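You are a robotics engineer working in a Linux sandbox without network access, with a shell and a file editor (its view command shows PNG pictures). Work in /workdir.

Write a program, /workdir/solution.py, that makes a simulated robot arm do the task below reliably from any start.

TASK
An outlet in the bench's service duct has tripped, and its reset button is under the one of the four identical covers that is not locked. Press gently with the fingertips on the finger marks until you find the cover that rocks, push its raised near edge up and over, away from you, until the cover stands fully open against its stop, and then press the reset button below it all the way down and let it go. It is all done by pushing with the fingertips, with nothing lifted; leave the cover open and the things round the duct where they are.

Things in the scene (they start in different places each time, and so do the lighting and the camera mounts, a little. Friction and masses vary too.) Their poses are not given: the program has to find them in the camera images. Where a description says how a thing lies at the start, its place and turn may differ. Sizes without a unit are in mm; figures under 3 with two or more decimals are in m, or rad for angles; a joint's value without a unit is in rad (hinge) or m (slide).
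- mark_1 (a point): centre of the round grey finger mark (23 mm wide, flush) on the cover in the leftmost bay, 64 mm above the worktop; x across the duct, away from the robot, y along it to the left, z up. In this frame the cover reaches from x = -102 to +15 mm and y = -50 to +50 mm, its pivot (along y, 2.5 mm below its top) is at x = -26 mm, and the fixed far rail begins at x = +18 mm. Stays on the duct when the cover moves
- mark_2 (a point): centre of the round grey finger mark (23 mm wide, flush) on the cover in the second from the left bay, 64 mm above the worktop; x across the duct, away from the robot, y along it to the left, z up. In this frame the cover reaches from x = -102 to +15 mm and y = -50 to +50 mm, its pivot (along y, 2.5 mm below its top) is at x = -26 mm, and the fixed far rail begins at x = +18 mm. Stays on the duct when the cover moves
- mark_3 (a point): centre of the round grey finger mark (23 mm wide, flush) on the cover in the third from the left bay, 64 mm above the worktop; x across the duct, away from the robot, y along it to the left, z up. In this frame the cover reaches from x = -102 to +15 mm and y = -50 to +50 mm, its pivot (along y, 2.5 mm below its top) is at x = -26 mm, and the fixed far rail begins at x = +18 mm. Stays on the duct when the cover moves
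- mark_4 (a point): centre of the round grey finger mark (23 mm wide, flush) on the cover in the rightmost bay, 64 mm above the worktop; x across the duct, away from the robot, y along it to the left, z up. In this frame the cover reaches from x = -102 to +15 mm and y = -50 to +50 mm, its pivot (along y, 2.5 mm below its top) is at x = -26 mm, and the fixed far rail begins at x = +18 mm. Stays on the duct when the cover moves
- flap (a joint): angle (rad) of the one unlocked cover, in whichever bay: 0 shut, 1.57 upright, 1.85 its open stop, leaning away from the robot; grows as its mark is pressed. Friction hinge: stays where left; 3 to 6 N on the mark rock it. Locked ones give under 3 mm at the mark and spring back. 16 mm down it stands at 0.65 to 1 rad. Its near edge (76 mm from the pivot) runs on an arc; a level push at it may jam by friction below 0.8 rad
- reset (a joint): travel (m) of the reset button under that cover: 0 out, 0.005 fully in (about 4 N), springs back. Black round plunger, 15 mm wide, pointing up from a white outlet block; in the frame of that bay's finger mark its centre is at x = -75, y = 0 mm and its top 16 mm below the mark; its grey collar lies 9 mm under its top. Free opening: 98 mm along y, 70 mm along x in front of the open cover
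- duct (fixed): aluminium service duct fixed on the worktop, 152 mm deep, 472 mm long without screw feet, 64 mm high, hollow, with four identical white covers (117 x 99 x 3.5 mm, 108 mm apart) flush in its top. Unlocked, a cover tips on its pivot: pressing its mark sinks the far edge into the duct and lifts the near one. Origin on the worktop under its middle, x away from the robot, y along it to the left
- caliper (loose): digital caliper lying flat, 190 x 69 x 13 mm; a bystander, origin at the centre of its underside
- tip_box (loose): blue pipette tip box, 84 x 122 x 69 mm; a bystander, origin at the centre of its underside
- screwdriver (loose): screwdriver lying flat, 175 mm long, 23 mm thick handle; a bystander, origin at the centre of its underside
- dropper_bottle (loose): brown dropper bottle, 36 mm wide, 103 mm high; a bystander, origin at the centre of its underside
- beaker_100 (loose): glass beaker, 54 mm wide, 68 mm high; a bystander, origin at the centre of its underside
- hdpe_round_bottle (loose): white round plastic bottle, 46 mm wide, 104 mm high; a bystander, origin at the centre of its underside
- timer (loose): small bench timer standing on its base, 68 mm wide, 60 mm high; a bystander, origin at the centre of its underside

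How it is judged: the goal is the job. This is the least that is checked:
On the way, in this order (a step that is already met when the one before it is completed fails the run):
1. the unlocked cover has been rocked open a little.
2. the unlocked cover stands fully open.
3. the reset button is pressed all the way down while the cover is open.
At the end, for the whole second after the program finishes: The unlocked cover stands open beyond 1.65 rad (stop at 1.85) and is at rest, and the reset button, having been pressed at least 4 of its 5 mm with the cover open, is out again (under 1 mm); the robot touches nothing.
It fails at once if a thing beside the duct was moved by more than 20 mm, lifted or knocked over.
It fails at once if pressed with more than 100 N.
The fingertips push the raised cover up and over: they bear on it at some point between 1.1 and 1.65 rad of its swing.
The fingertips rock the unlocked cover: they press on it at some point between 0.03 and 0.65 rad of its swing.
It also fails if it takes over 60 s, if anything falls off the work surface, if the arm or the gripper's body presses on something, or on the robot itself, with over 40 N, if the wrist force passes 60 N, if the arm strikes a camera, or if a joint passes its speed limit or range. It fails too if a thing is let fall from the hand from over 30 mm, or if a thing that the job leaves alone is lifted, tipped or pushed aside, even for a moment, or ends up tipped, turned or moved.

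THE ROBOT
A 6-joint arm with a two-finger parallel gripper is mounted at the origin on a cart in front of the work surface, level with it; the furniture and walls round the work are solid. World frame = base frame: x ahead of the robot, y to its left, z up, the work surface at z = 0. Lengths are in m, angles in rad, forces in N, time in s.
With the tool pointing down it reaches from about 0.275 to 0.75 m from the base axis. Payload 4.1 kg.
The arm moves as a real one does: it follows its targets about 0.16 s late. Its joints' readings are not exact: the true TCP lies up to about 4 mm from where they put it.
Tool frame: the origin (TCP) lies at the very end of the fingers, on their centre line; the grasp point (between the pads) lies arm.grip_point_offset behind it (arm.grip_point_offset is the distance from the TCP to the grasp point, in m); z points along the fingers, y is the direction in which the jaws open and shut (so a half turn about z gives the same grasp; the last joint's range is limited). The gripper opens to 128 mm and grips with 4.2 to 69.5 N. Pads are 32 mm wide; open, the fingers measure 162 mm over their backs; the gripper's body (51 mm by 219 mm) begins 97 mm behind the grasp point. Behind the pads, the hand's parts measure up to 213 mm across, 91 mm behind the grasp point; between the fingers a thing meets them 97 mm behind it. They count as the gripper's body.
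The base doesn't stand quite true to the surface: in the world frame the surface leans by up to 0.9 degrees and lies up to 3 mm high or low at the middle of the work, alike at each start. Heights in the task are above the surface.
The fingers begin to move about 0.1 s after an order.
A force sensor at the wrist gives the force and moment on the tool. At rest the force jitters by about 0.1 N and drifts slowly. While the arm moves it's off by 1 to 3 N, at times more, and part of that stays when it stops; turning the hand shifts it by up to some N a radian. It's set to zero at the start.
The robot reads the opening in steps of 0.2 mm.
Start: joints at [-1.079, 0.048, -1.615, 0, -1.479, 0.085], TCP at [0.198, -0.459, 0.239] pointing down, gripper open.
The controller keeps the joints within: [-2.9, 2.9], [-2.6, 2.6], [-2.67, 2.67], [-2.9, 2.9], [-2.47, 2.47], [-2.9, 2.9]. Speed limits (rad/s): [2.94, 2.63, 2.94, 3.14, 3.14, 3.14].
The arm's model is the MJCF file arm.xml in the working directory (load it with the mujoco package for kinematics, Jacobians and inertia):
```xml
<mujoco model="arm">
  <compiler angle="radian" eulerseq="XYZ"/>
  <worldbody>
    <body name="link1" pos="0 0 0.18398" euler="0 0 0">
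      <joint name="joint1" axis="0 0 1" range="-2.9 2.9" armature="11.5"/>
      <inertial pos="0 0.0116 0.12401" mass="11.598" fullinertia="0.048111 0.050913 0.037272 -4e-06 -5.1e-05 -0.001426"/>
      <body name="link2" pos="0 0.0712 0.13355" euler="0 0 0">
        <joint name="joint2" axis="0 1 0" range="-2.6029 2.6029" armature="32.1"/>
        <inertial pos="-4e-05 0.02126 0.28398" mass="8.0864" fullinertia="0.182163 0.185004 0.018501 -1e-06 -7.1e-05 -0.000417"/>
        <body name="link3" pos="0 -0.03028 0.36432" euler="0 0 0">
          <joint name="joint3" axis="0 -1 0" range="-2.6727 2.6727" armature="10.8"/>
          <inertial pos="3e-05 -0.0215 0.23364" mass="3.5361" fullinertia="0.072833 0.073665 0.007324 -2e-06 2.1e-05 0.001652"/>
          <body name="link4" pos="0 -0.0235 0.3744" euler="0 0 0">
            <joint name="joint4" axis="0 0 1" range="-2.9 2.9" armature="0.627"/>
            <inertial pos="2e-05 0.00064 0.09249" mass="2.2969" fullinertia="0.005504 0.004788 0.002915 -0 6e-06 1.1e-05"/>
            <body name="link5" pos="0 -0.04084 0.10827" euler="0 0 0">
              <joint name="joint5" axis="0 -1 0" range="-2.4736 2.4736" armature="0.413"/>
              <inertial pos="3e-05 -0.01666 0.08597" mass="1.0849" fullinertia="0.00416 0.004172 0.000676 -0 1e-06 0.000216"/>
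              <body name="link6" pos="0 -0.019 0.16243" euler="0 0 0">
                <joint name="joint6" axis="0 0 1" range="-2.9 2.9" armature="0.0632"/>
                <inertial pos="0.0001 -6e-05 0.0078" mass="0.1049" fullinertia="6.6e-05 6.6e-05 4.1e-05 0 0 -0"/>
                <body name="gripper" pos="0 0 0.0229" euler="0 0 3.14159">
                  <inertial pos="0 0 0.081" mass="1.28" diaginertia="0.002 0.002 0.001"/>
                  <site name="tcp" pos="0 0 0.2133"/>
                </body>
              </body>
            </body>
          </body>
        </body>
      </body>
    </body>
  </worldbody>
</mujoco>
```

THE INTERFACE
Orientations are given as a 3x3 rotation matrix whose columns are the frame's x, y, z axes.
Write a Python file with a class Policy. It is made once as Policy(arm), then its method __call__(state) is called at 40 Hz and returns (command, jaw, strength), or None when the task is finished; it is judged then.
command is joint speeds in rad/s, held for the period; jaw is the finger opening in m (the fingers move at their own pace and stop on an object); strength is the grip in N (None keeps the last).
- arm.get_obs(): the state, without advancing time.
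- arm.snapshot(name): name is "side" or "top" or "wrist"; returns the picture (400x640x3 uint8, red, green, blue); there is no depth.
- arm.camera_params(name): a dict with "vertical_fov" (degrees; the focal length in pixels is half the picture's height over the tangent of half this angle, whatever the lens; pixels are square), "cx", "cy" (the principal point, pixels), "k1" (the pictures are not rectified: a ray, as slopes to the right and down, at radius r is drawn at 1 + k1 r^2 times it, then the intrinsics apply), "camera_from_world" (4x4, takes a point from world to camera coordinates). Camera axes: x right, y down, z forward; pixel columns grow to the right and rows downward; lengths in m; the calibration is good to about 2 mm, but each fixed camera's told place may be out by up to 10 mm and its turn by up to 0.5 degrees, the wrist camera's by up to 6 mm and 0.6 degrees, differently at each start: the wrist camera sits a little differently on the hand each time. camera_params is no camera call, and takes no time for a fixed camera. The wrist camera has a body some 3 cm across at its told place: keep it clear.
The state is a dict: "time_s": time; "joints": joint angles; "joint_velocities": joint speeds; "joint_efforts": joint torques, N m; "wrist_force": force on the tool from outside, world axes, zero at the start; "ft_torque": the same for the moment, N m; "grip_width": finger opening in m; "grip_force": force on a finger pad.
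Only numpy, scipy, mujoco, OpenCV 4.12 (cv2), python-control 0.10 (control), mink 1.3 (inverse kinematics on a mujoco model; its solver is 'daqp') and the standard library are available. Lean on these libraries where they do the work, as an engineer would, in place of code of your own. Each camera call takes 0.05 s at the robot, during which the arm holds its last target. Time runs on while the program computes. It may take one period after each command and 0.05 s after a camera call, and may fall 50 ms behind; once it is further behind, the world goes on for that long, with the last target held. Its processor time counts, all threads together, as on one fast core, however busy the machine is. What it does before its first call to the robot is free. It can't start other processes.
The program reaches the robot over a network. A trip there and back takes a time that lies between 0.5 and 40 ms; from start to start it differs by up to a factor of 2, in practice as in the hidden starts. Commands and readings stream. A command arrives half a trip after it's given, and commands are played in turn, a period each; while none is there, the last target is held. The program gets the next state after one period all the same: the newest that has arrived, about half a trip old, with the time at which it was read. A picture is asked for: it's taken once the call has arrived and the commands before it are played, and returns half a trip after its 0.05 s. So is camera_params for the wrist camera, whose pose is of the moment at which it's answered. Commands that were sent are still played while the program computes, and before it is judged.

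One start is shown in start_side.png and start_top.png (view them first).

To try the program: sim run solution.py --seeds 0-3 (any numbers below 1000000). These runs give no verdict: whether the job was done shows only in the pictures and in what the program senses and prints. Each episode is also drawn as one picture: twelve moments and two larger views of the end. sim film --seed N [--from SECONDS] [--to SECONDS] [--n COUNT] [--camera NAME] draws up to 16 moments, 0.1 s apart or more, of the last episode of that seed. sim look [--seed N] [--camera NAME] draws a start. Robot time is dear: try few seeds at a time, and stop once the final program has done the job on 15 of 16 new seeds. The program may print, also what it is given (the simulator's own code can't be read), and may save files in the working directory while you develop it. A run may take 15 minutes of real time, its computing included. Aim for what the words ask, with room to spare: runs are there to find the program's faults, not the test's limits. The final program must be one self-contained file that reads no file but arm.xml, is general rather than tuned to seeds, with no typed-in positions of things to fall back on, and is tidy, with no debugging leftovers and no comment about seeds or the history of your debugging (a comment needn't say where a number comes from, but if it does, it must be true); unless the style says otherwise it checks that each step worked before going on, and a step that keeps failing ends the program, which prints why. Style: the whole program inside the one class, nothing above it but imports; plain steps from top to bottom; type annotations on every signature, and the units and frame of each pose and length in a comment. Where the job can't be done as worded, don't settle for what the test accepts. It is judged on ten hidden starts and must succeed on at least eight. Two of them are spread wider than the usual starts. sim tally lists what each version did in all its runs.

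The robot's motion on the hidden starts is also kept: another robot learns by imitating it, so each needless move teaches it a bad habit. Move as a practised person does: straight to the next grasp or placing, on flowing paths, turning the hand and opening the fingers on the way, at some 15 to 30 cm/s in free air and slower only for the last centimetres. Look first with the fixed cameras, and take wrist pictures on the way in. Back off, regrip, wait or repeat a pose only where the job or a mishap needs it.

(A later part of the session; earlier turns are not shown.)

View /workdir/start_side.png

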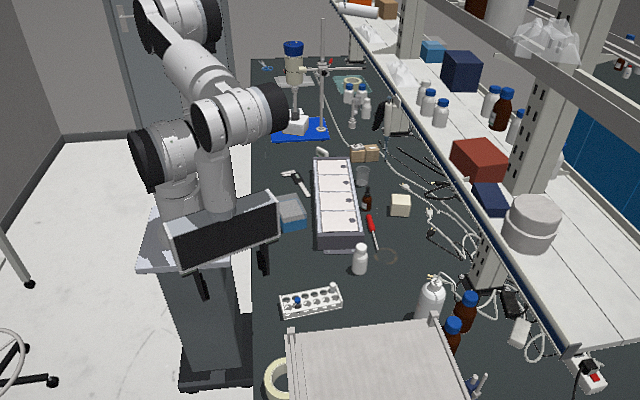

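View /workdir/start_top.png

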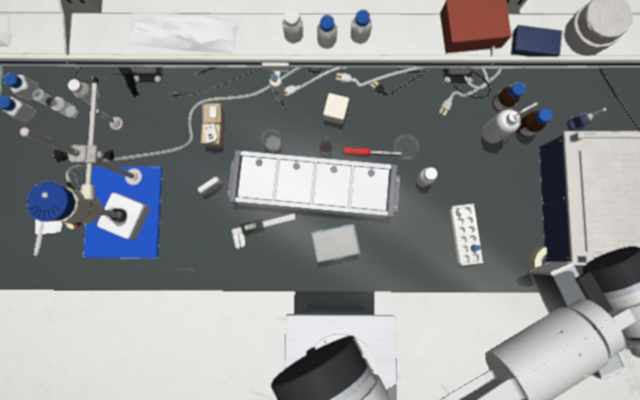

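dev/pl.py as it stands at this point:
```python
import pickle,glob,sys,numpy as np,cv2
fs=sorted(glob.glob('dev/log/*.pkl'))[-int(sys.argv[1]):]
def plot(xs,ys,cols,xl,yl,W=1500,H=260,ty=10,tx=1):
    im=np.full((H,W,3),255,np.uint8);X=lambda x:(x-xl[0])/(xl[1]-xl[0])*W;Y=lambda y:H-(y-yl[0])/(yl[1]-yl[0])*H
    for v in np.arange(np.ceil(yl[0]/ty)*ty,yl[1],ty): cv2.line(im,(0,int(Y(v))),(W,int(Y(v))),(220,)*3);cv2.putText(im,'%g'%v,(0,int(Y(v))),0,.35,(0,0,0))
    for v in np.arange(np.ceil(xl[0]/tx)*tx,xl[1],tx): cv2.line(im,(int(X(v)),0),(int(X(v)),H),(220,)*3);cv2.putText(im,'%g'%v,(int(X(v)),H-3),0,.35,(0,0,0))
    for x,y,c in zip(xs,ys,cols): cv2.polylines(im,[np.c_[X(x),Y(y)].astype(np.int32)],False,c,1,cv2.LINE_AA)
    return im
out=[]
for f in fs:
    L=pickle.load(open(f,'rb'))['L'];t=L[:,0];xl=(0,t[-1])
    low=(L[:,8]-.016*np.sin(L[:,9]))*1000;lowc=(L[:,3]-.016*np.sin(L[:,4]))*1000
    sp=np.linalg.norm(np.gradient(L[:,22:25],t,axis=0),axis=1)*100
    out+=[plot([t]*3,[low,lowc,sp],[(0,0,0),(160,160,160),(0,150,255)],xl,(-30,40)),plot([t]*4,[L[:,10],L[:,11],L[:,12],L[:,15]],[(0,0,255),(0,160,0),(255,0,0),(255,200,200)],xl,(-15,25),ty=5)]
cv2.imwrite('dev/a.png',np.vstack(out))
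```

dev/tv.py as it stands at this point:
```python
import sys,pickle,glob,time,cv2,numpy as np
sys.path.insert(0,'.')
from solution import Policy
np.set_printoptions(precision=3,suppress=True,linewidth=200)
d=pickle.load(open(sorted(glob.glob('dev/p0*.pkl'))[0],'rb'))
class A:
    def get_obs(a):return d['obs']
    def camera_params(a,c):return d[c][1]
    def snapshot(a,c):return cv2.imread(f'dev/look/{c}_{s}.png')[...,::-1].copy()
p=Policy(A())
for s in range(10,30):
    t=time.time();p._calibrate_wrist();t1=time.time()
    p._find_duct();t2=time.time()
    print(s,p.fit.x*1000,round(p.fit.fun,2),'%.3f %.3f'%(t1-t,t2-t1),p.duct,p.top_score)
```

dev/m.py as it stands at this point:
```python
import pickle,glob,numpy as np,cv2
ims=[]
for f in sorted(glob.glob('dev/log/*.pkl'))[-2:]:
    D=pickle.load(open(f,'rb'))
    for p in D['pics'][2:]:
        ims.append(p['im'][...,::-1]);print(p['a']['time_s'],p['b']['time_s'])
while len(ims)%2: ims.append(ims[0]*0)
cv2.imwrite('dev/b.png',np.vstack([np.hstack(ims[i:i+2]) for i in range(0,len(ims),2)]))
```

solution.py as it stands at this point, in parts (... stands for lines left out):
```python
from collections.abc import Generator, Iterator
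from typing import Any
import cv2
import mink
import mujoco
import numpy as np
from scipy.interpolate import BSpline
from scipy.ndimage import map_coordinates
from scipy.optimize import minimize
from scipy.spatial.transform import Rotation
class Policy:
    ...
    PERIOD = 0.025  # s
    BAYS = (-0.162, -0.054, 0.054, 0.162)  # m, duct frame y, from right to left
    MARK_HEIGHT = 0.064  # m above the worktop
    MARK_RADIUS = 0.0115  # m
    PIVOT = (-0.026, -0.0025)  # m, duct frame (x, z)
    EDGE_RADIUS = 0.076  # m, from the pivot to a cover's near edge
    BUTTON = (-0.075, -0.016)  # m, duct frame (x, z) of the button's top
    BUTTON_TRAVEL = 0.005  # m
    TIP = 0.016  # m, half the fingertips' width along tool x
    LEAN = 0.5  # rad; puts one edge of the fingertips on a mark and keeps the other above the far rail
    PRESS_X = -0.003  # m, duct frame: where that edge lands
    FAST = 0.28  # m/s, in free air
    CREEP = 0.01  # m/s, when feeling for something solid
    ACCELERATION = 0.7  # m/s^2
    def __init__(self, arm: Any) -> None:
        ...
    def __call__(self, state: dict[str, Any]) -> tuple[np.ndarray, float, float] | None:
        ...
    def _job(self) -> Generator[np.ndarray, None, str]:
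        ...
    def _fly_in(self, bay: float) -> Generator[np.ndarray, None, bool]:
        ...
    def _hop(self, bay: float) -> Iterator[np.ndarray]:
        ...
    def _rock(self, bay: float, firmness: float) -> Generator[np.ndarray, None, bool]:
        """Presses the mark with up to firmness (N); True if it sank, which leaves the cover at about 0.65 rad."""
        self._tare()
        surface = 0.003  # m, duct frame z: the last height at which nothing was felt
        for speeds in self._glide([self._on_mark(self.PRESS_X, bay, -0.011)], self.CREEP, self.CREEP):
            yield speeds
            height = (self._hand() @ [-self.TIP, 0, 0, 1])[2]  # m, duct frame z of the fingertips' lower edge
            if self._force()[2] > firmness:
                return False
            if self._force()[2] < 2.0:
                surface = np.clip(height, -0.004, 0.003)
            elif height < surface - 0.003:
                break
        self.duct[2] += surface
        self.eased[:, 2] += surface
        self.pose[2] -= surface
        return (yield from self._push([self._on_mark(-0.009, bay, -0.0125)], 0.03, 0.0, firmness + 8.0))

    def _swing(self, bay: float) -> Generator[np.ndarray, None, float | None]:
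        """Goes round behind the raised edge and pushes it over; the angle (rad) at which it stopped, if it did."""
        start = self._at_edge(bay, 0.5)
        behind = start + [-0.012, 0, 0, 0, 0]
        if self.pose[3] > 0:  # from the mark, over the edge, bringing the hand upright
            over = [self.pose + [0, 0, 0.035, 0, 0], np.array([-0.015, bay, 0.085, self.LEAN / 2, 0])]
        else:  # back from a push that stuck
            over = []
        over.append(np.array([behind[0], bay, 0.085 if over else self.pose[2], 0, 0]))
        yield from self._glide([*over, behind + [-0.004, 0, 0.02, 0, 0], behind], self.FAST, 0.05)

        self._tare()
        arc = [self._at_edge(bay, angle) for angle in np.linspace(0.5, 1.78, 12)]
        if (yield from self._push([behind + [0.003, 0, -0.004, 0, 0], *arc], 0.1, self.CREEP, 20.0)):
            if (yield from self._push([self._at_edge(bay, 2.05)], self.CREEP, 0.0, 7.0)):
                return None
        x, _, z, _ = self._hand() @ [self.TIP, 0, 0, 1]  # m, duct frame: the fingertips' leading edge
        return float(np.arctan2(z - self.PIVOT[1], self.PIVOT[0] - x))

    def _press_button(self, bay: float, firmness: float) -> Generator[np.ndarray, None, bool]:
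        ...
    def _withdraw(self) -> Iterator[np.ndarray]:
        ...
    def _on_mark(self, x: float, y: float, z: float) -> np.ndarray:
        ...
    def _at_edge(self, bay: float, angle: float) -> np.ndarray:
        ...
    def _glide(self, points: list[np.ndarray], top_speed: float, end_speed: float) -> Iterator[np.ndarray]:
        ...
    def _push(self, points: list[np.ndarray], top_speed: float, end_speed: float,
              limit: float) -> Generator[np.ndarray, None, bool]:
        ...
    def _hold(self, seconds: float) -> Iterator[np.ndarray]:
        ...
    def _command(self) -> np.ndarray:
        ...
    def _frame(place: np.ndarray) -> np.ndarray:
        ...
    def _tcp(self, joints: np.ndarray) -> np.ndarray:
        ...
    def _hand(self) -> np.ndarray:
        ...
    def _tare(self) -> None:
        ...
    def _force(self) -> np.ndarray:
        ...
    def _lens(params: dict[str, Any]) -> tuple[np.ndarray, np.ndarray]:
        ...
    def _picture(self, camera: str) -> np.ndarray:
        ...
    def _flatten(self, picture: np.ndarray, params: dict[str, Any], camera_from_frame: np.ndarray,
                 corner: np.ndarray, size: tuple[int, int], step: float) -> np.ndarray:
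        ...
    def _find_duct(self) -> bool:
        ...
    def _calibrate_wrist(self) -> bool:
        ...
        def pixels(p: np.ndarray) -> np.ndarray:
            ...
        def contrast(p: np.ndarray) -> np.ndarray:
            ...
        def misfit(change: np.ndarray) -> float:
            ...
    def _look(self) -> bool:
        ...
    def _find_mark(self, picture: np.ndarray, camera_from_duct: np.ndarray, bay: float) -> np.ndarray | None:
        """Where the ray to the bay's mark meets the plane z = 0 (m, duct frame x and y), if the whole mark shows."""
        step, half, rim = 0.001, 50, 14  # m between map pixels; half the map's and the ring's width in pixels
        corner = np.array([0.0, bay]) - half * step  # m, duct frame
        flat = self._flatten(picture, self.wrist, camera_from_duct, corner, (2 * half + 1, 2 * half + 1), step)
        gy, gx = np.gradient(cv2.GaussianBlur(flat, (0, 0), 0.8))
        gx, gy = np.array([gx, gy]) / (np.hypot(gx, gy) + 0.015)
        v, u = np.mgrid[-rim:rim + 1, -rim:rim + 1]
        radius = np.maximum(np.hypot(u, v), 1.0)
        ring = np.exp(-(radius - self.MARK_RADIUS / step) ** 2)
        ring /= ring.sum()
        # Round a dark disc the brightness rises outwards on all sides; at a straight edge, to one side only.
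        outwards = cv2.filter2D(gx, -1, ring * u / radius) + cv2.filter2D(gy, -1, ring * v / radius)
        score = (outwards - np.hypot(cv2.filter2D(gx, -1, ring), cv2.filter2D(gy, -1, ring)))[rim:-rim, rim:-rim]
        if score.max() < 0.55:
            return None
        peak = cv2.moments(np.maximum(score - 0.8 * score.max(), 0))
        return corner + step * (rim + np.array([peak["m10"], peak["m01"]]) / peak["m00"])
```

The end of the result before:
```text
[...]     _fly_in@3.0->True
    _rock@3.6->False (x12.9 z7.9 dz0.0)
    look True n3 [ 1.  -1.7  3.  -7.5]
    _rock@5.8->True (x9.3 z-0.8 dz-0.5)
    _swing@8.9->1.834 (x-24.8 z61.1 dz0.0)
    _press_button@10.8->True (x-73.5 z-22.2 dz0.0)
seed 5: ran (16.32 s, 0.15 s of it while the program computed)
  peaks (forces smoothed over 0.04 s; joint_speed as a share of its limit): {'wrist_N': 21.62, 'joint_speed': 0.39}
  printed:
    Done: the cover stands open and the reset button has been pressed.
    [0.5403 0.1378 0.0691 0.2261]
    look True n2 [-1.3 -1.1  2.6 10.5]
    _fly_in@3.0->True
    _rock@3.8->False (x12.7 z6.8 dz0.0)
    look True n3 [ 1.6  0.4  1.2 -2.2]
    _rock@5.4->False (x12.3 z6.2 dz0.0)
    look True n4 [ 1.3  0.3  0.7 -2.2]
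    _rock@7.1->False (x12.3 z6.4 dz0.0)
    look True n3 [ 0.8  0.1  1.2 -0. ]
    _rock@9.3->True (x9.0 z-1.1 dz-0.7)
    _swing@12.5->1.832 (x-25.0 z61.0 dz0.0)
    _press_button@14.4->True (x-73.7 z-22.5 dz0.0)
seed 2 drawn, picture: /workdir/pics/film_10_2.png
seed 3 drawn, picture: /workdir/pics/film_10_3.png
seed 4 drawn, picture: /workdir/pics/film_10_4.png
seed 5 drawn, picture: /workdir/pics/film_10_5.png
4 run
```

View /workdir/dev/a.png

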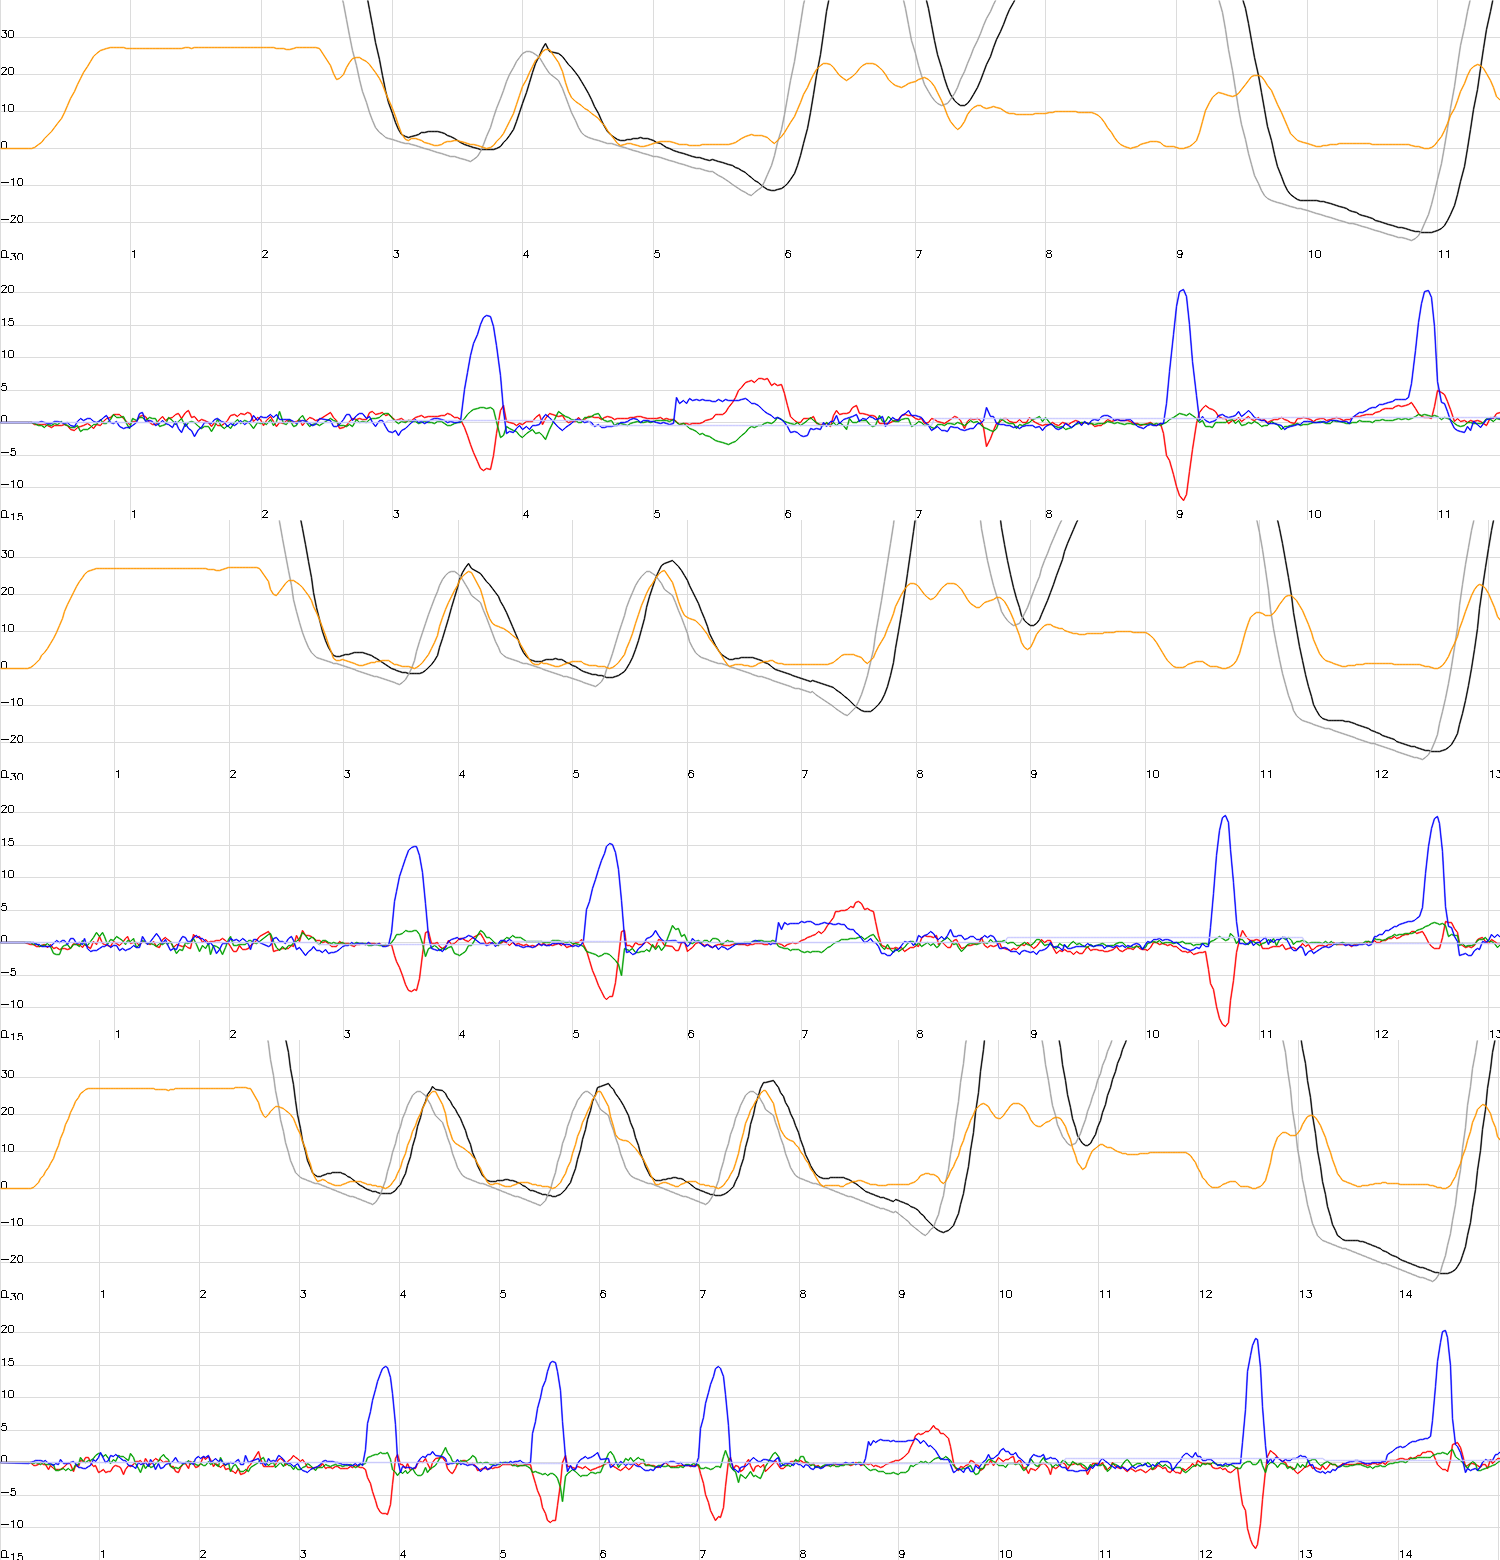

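```bash
cd /workdir; python - <<'E'
s=open('solution.py').read()
a=s.index("        self._tare()\n        surface = 0.003");b=s.index("    def _swing")
s=s[:a]+'''        self._tare()
        for speeds in self._glide([self._on_mark(self.PRESS_X, bay, -0.0065)], self.CREEP, self.CREEP):
            yield speeds
            if self._force()[2] > firmness:
                return False
        yield from self._push([self._on_mark(-0.009, bay, -0.013)], 0.03, 0.0, firmness + 10.0)
        _, _, z, _ = self._hand() @ [-self.TIP, 0, 0, 1]  # m, duct frame: the fingertips' lower edge
        return self._force()[2] < firmness or z < -0.007

'''+s[b:]
a=s.index("        if self.pose[3] > 0:  # from the mark");b=s.index("        self._tare()\n        arc")
s=s[:a]+'''        if self.pose[3] > 0:  # from the mark over the edge, bringing the hand upright
            way = [self.pose + [0, 0, 0.035, 0, 0], np.array([-0.015, bay, 0.085, self.LEAN / 2, 0]),
                   np.array([behind[0], bay, 0.085, 0, 0]), behind + [-0.004, 0, 0.02, 0, 0]]
        else:  # back from a push that stuck
            way = [np.array([behind[0] - 0.004, bay, self.pose[2] + 0.01, 0, 0])]
        yield from self._glide([*way, behind], self.FAST, 0.05)

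'''+s[b:]
s=s.replace("self._push([self._at_edge(bay, 2.05)], self.CREEP, 0.0, 7.0)","self._push([self.pose + [0.016, 0, 0, 0, 0]], self.CREEP, 0.0, 7.0)")
open('solution.py','w').write(s)
E
cat > dev/kin.py <<'E'
import sys,pickle,glob,numpy as np,itertools,io,contextlib
sys.path.insert(0,'.')
from solution import Policy
np.set_printoptions(precision=2,suppress=True,linewidth=200)
d=pickle.load(open(sorted(glob.glob('dev/p0*.pkl'))[0],'rb'))
class A:
    def get_obs(a):return d['obs']
    def camera_params(a,c):return d[c][1]
class P(Policy):
    def _find_duct(s):
        s.duct[:]=s.eased[:]=s.D;h=s._hand();s.pose=np.array([*h[:3,3],0,np.arctan2(h[1,0],h[0,0])]);s.px=[];return True
    def _calibrate_wrist(s):return True
    def _look(s):
        C=s.camera_from_tool@np.linalg.inv(s._hand());K,k=s._lens(s.wrist);o=[]
        for b in s.BAYS[:3]:
            c=C@[0,b,0,1];u=c[:2]/c[2];o+=list(u*(1+k[0]*u@u if 0 else 1+k[0]*(u@u))*K[0,0]+K[:2,2])
        s.px.append(np.array(o).round());return True
    def _rock(s,b,f):
        yield from super()._rock(b,f);return b==s.B
    def _swing(s,b):
        yield from super()._swing(b);return 1.85
    def _press_button(s,b,f):
        yield from super()._press_button(b,f);return True
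for x,y,yaw in itertools.product((.46,.66),(-.1,.22),(-.5,0,.5)):
  for B in (-.162,.162):
    p=P(A());p.D=[x,y,.064,yaw];p.B=B;Q=[d['obs']['joints']]*6;err=0;vm=0;clear=9
    while True:
        with contextlib.redirect_stdout(io.StringIO()): r=p(dict(d['obs'],joints=Q[-6]))
        if r is None:break
        Q.append(Q[-1]+r[0]*.025);vm=max(vm,abs(r[0]).max())
        h=np.linalg.inv(p._frame(p.duct))@p._tcp(Q[-1]);err=max(err,np.linalg.norm(h[:3,3]-p.pose[:3]))
        if -.4<h[1,3]<-.24: clear=min(clear,h[2,3])
    Q=np.array(Q);print(x,y,yaw,B,'err %.1f v %.2f clr %.3f'%(err*1000,vm,clear),abs(Q).max(0),'q5min %.2f'%abs(Q[:,4]).min(),p.px[0] if B<0 else '')
E
python dev/kin.py
```

```bash
cd /workdir; sim film --seed 4 --from 6.6 --to 11.1 --n 16 --camera wrist
```

```text
0.46 -0.1 -0.5 -0.162 err 0.1 v 1.32 clr 0.115 [1.08 0.52 2.54 0.05 1.48 0.08] q5min 0.55 [222. 260.  85. 280. -45. 298.]
0.46 -0.1 -0.5 0.162 err 0.3 v 1.43 clr 0.115 [1.08 0.52 2.55 0.65 1.48 1.38] q5min 0.55 
0.46 -0.1 0 -0.162 err 0.2 v 1.09 clr 0.131 [1.08 0.26 2.17 0.49 1.48 1.  ] q5min 0.69 [234. 208. 100. 242. -29. 275.]
0.46 -0.1 0 0.162 err 0.2 v 1.46 clr 0.131 [1.08 0.48 2.53 0.49 1.48 1.  ] q5min 0.54 
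0.46 -0.1 0.5 -0.162 err 0.2 v 1.15 clr 9.000 [1.08 0.34 1.91 0.58 1.48 1.48] q5min 0.94 [269. 175. 135. 218.   4. 261.]
0.46 -0.1 0.5 0.162 err 0.2 v 1.18 clr 9.000 [1.08 0.69 2.6  0.58 1.48 1.48] q5min 0.78 
0.46 0.22 -0.5 -0.162 err 0.2 v 1.24 clr 0.090 [1.08 0.78 2.58 0.62 1.48 1.64] q5min 0.91 [191. 302.  46. 315. -88. 325.]
0.46 0.22 -0.5 0.162 err 0.2 v 1.22 clr 0.090 [1.08 0.78 2.58 0.65 1.48 1.79] q5min 0.89 
0.46 0.22 0 -0.162 err 0.2 v 1.31 clr 0.092 [1.08 0.64 2.53 0.32 1.48 0.59] q5min 0.55 [196. 238.  54. 261. -80. 283.]
0.46 0.22 0 0.162 err 0.3 v 1.22 clr 0.092 [1.08 0.64 2.53 0.65 1.48 1.46] q5min 0.55 
0.46 0.22 0.5 -0.162 err 0.2 v 1.22 clr 0.112 [1.08 0.48 2.21 0.37 1.48 0.69] q5min 0.59 [224. 183.  84. 216. -50. 248.]
0.46 0.22 0.5 0.162 err 0.3 v 1.36 clr 0.112 [1.08 0.48 2.4  0.47 1.48 0.86] q5min 0.49 
0.66 -0.1 -0.5 -0.162 err 0.2 v 1.46 clr 0.104 [1.08 0.43 2.08 0.26 1.48 0.44] q5min 0.47 [212. 226.  72. 242. -59. 256.]
0.66 -0.1 -0.5 0.162 err 0.3 v 1.19 clr 0.104 [1.08 0.75 2.08 0.55 1.48 1.15] q5min 0.47 
0.66 -0.1 0 -0.162 err 0.2 v 1.26 clr 0.131 [1.08 0.65 1.79 0.35 1.48 0.67] q5min 0.64 [242. 178. 104. 205. -29. 232.]
0.66 -0.1 0 0.162 err 0.2 v 1.47 clr 0.131 [1.08 0.51 1.98 0.35 1.48 0.67] q5min 0.48 
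0.66 -0.1 0.5 -0.162 err 0.2 v 0.88 clr 9.000 [1.08 0.9  1.72 0.5  1.53 1.21] q5min 0.97 [290. 156. 152. 191.  15. 226.]
0.66 -0.1 0.5 0.162 err 0.2 v 1.16 clr 9.000 [1.08 0.65 2.06 0.51 1.48 1.21] q5min 0.62 
0.66 0.22 -0.5 -0.162 err 0.3 v 1.25 clr 0.083 [1.08 0.37 2.13 0.65 1.48 1.41] q5min 0.70 [183. 269.  38. 280. -96. 290.]
0.66 0.22 -0.5 0.162 err 0.2 v 1.11 clr 0.083 [1.08 1.17 2.13 0.65 1.7  1.48] q5min 0.70 
0.66 0.22 0 -0.162 err 0.2 v 1.47 clr 0.091 [1.08 0.51 2.03 0.22 1.48 0.39] q5min 0.48 [205. 207.  61. 228. -74. 248.]
0.66 0.22 0 0.162 err 0.3 v 1.24 clr 0.091 [1.08 0.83 2.03 0.52 1.49 1.08] q5min 0.48 
0.66 0.22 0.5 -0.162 err 0.2 v 1.27 clr 0.127 [1.08 0.76 1.94 0.35 1.48 0.68] q5min 0.67 [250. 167. 107. 195. -32. 222.]
0.66 0.22 0.5 0.162 err 0.2 v 1.48 clr 0.127 [1.08 0.58 1.94 0.35 1.48 0.68] q5min 0.49
```

```text
picture: /workdir/pics/part_1_4.png
```

View /workdir/pics/part_1_4.png

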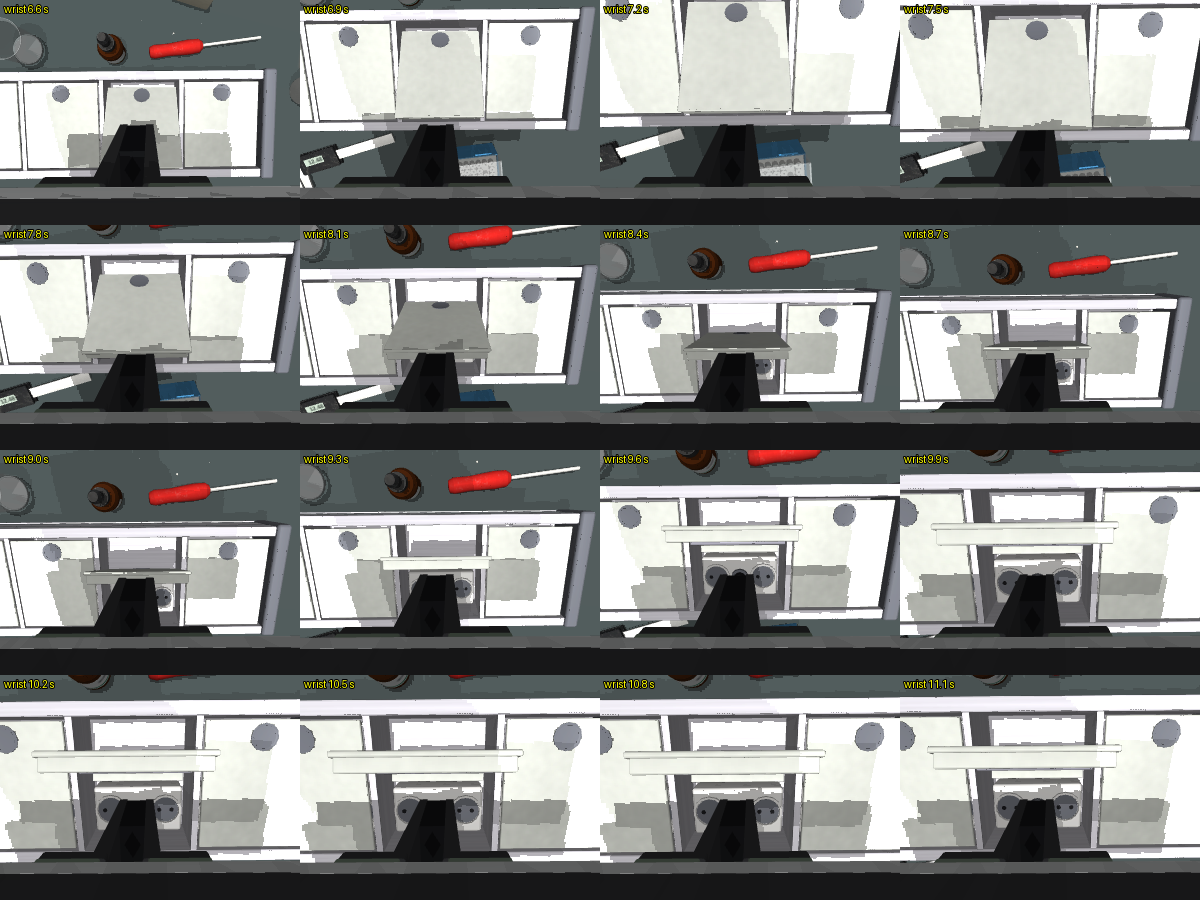

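```bash
cd /workdir; cat > dev/faultA.py <<'E'


_Q = Policy
class Policy(_Q):
    n=dict(look=0,rock=0,jam=0,btn=0)
    def _look(s):
        s.n['look']+=1
        return False if s.n['look']==1 else super()._look()
    def _rock(s,b,f):
        s.n['rock']+=1
        if s.n['rock']==1: return True
        return (yield from super()._rock(b,f))
    def _force(s):
        if s.n['rock']==2 and not s.n['jam'] and s.pose[3]==0 and s.pose[2]>0.045 and s.pose[0]<-.05:
            s.n['jam']=1; return np.array([-25.,0,0])
        return super()._force()
    def _press_button(s,b,f):
        s.n['btn']+=1
        return (yield from super()._press_button(b,f)) and s.n['btn']>1
E
cat > dev/faultB.py <<'E'


_Q = Policy
class Policy(_Q):
    def _rock(s,b,f):
        return (yield from super()._rock(b,1.5 if f<10 else f))
E
cat solution.py dev/wrap.py dev/faultA.py > dev/fa.py; sim run dev/fa.py --seeds 1; sleep 1; cat solution.py dev/wrap.py dev/faultB.py > dev/fb.py; sim run dev/fb.py --seeds 3; python dev/pl.py 2
```

View /workdir/dev/a.png

```text
seed 1: ran (20.51 s, 0.15 s of it while the program computed)
  peaks (forces smoothed over 0.04 s; joint_speed as a share of its limit): {'wrist_N': 23.92, 'joint_speed': 0.44}
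  printed:
    Done: the cover stands open and the reset button has been pressed.
    [ 0.5321 -0.0426  0.0662 -0.0085]
    look True n2 [  6.1 -12.6   2.2  11.5]
    _fly_in@3.5->True
    _rock@3.5->True (x10.8 z19.9 dz0.0)
    _swing@7.7->None (x-13.2 z61.6 dz0.0)
    _rock@9.8->True (x9.1 z-1.5 dz0.0)
    _swing@11.7->0.675 (x-92.4 z37.8 dz0.0)
    _swing@14.1->1.836 (x-24.4 z62.4 dz0.0)
    _press_button@16.1->False (x-73.8 z-23.3 dz0.0)
    _press_button@18.6->True (x-73.7 z-23.4 dz0.0)
seed 1 drawn, picture: /workdir/pics/film_11_1.png
1 run
seed 3: ran (18.39 s, 0.14 s of it while the program computed)
  peaks (forces smoothed over 0.04 s; joint_speed as a share of its limit): {'wrist_N': 20.66, 'joint_speed': 0.4}
  printed:
    Done: the cover stands open and the reset button has been pressed.
    [ 0.5783  0.0816  0.0688 -0.0055]
    look True n2 [-3.   7.8  2.3 15.5]
    _fly_in@2.9->True
    _rock@3.5->False (x12.6 z7.5 dz0.0)
    look True n3 [ 1.9 -0.1  2.3  0.7]
    _rock@5.1->False (x12.0 z6.3 dz0.0)
    look True n3 [ 1.4 -0.1  0.2 -1.8]
    _rock@6.7->False (x12.1 z7.1 dz0.0)
    look False n1 [0. 0. 0. 0.]
    _rock@8.2->False (x12.3 z8.3 dz0.0)
    _rock@9.1->False (x9.3 z7.1 dz0.0)
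    look False n1 [0. 0. 0. 0.]
    _rock@11.3->True (x9.3 z-1.4 dz0.0)
    _swing@14.5->1.833 (x-24.6 z62.4 dz0.0)
    _press_button@16.4->True (x-73.6 z-22.5 dz0.0)
seed 3 drawn, picture: /workdir/pics/film_12_3.png
1 run
```

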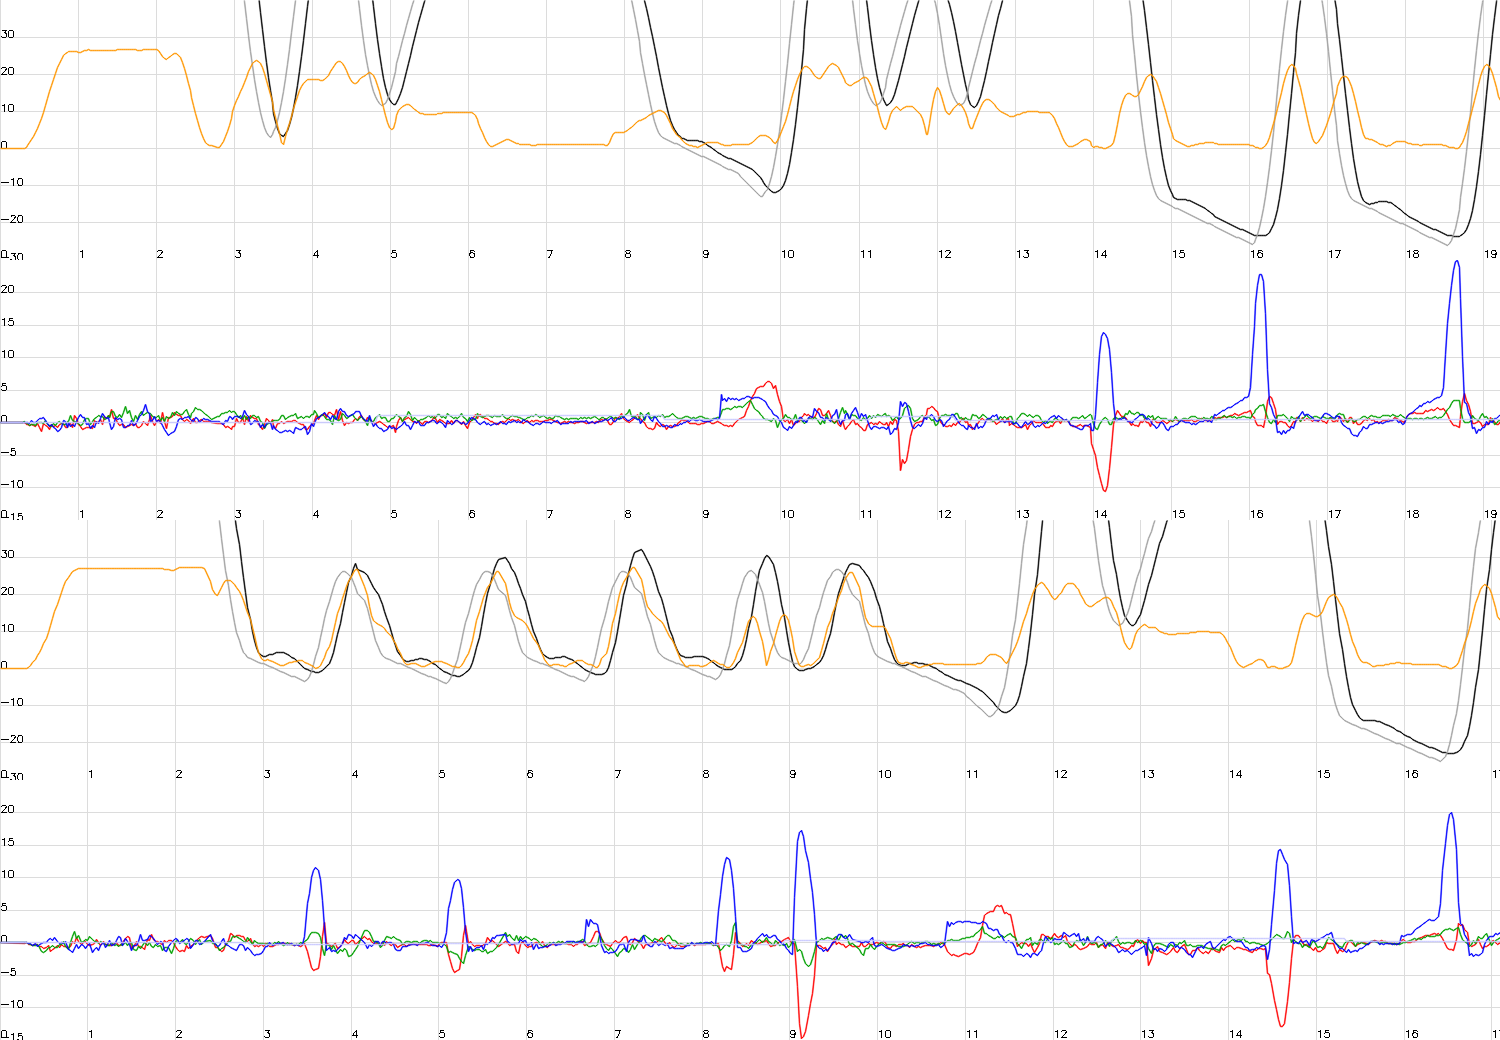

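```bash
cd /workdir; cat > dev/m.py <<'E'
import pickle,glob,numpy as np,cv2,sys
sys.path.insert(0,'.')
import re
src=open('solution.py').read().replace("        if score.max() < 0.55:","        self.sc.append(round(float(score.max()),2))\n        if score.max() < 0.55:")
exec(src)
d=pickle.load(open(sorted(glob.glob('dev/p0*.pkl'))[0],'rb'))
ims=[]
for f in sorted(glob.glob('dev/log/*.pkl'))[2:]:
    D=pickle.load(open(f,'rb'));ims=[]
    for p in D['pics'][2:]:
        class A:
            def get_obs(a):return p['b']
            def camera_params(a,c):return D['wrist']
            def snapshot(a,c):return p['im']
        P=Policy(A());P.camera_from_tool=D['cft'];P.duct=p['duct'].copy();P.sc=[];P._look();print(f[-9:],P.sc)
        ims.append(p['im'][...,::-1])
ims=ims[-4:]
cv2.imwrite('dev/b.png',np.vstack([np.hstack(ims[i:i+2]) for i in range(0,len(ims),2)]))
E
python dev/m.py
```

View /workdir/dev/b.png

```text
_5507.pkl [0.88, 0.86, 0.11, 0.0]
_5507.pkl [0.78, 0.87, 0.87, 0.0]
_5778.pkl [0.85, 0.86, 0.0, 0.0]
_5778.pkl [0.86, 0.83, 0.84, 0.0]
_5780.pkl [0.83, 0.85, 0.0, 0.0]
_5780.pkl [0.74, 0.32, 0.8, 0.0]
_5780.pkl [0.85, 0.6, 0.53, 0.82]
_5403.pkl [0.84, 0.87, 0.0, 0.0]
_5403.pkl [0.82, 0.82, 0.86, 0.0]
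_5403.pkl [0.82, 0.83, 0.81, 0.85]
_5403.pkl [0.0, 0.86, 0.83, 0.84]
_5320.pkl [0.88, 0.29, 0.91, 0.0]
_5782.pkl [0.83, 0.84, 0.0, 0.0]
_5782.pkl [0.7, 0.61, 0.86, 0.0]
_5782.pkl [0.86, 0.56, 0.52, 0.83]
_5782.pkl [0.0, 0.83, 0.5, 0.36]
_5782.pkl [0.0, 0.86, 0.53, 0.37]
```

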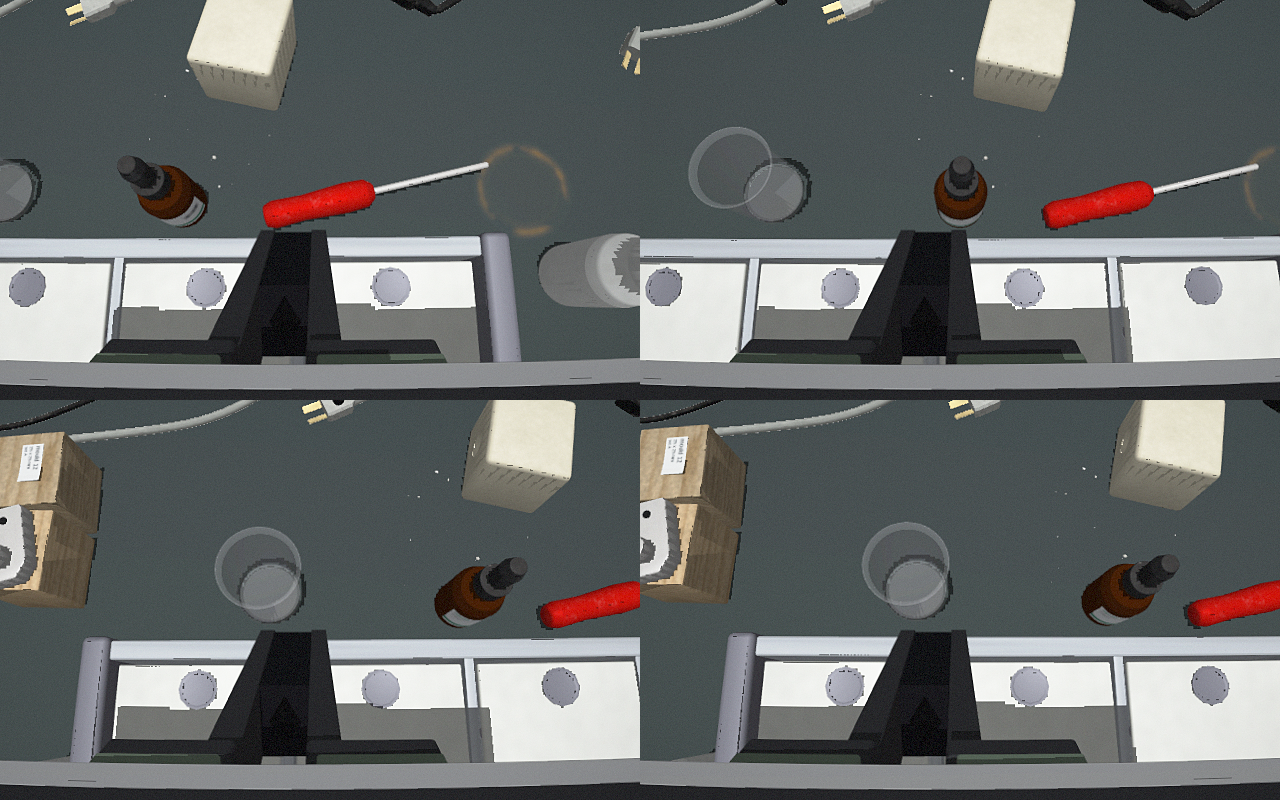

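```bash
cd /workdir; sed -i 's/gy, gx = np.gradient(cv2.GaussianBlur(flat, (0, 0), 0.8))/gy, gx = np.gradient(cv2.GaussianBlur(cv2.medianBlur(flat, 5), (0, 0), 1.0))/; s/np.hypot(gx, gy) + 0.015/np.hypot(gx, gy) + 0.01/' solution.py; sed -i "s/print(f\[-9:\],P.sc)/print(f[-9:],P.sc,np.round((P.duct-p['duct'])*1000,1))/" dev/m.py; python dev/m.py
```

```text
_5507.pkl [0.87, 0.87, 0.03, 0.0] [-12.3  -2.6   2.   14.1]
_5507.pkl [0.77, 0.88, 0.87, 0.0] [ 0.4  1.4  0.9 -4.5]
_5778.pkl [0.86, 0.89, 0.0, 0.0] [ 6.4  0.3  2.5 15.8]
_5778.pkl [0.88, 0.81, 0.88, 0.0] [ 0.6 -1.6  3.4 -6.6]
_5780.pkl [0.85, 0.89, 0.0, 0.0] [-3.3  6.9  3.6 13.4]
_5780.pkl [0.52, 0.37, 0.84, 0.0] [0. 0. 0. 0.]
_5780.pkl [0.88, 0.28, 0.4, 0.85] [ 0.9 -0.3  0.5 -3.1]
_5403.pkl [0.82, 0.87, 0.0, 0.0] [-1.7 -1.4  3.   9.4]
_5403.pkl [0.82, 0.82, 0.9, 0.0] [ 1.4  0.6  1.5 -3.2]
_5403.pkl [0.88, 0.83, 0.86, 0.9] [ 1.   0.3  1.  -2.6]
_5403.pkl [0.0, 0.88, 0.83, 0.85] [ 0.4  0.1  1.2 -0.3]
_5320.pkl [0.9, 0.4, 0.92, 0.0] [  5.8 -12.6   2.1  11.1]
_5782.pkl [0.84, 0.89, 0.0, 0.0] [-3.3  6.9  3.6 13.2]
_5782.pkl [0.48, 0.44, 0.9, 0.0] [0. 0. 0. 0.]
_5782.pkl [0.88, 0.31, 0.37, 0.88] [ 0.5  0.1  0.3 -2.7]
_5782.pkl [0.0, 0.86, 0.32, 0.27] [0. 0. 0. 0.]
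_5782.pkl [0.0, 0.89, 0.33, 0.38] [0. 0. 0. 0.]
```

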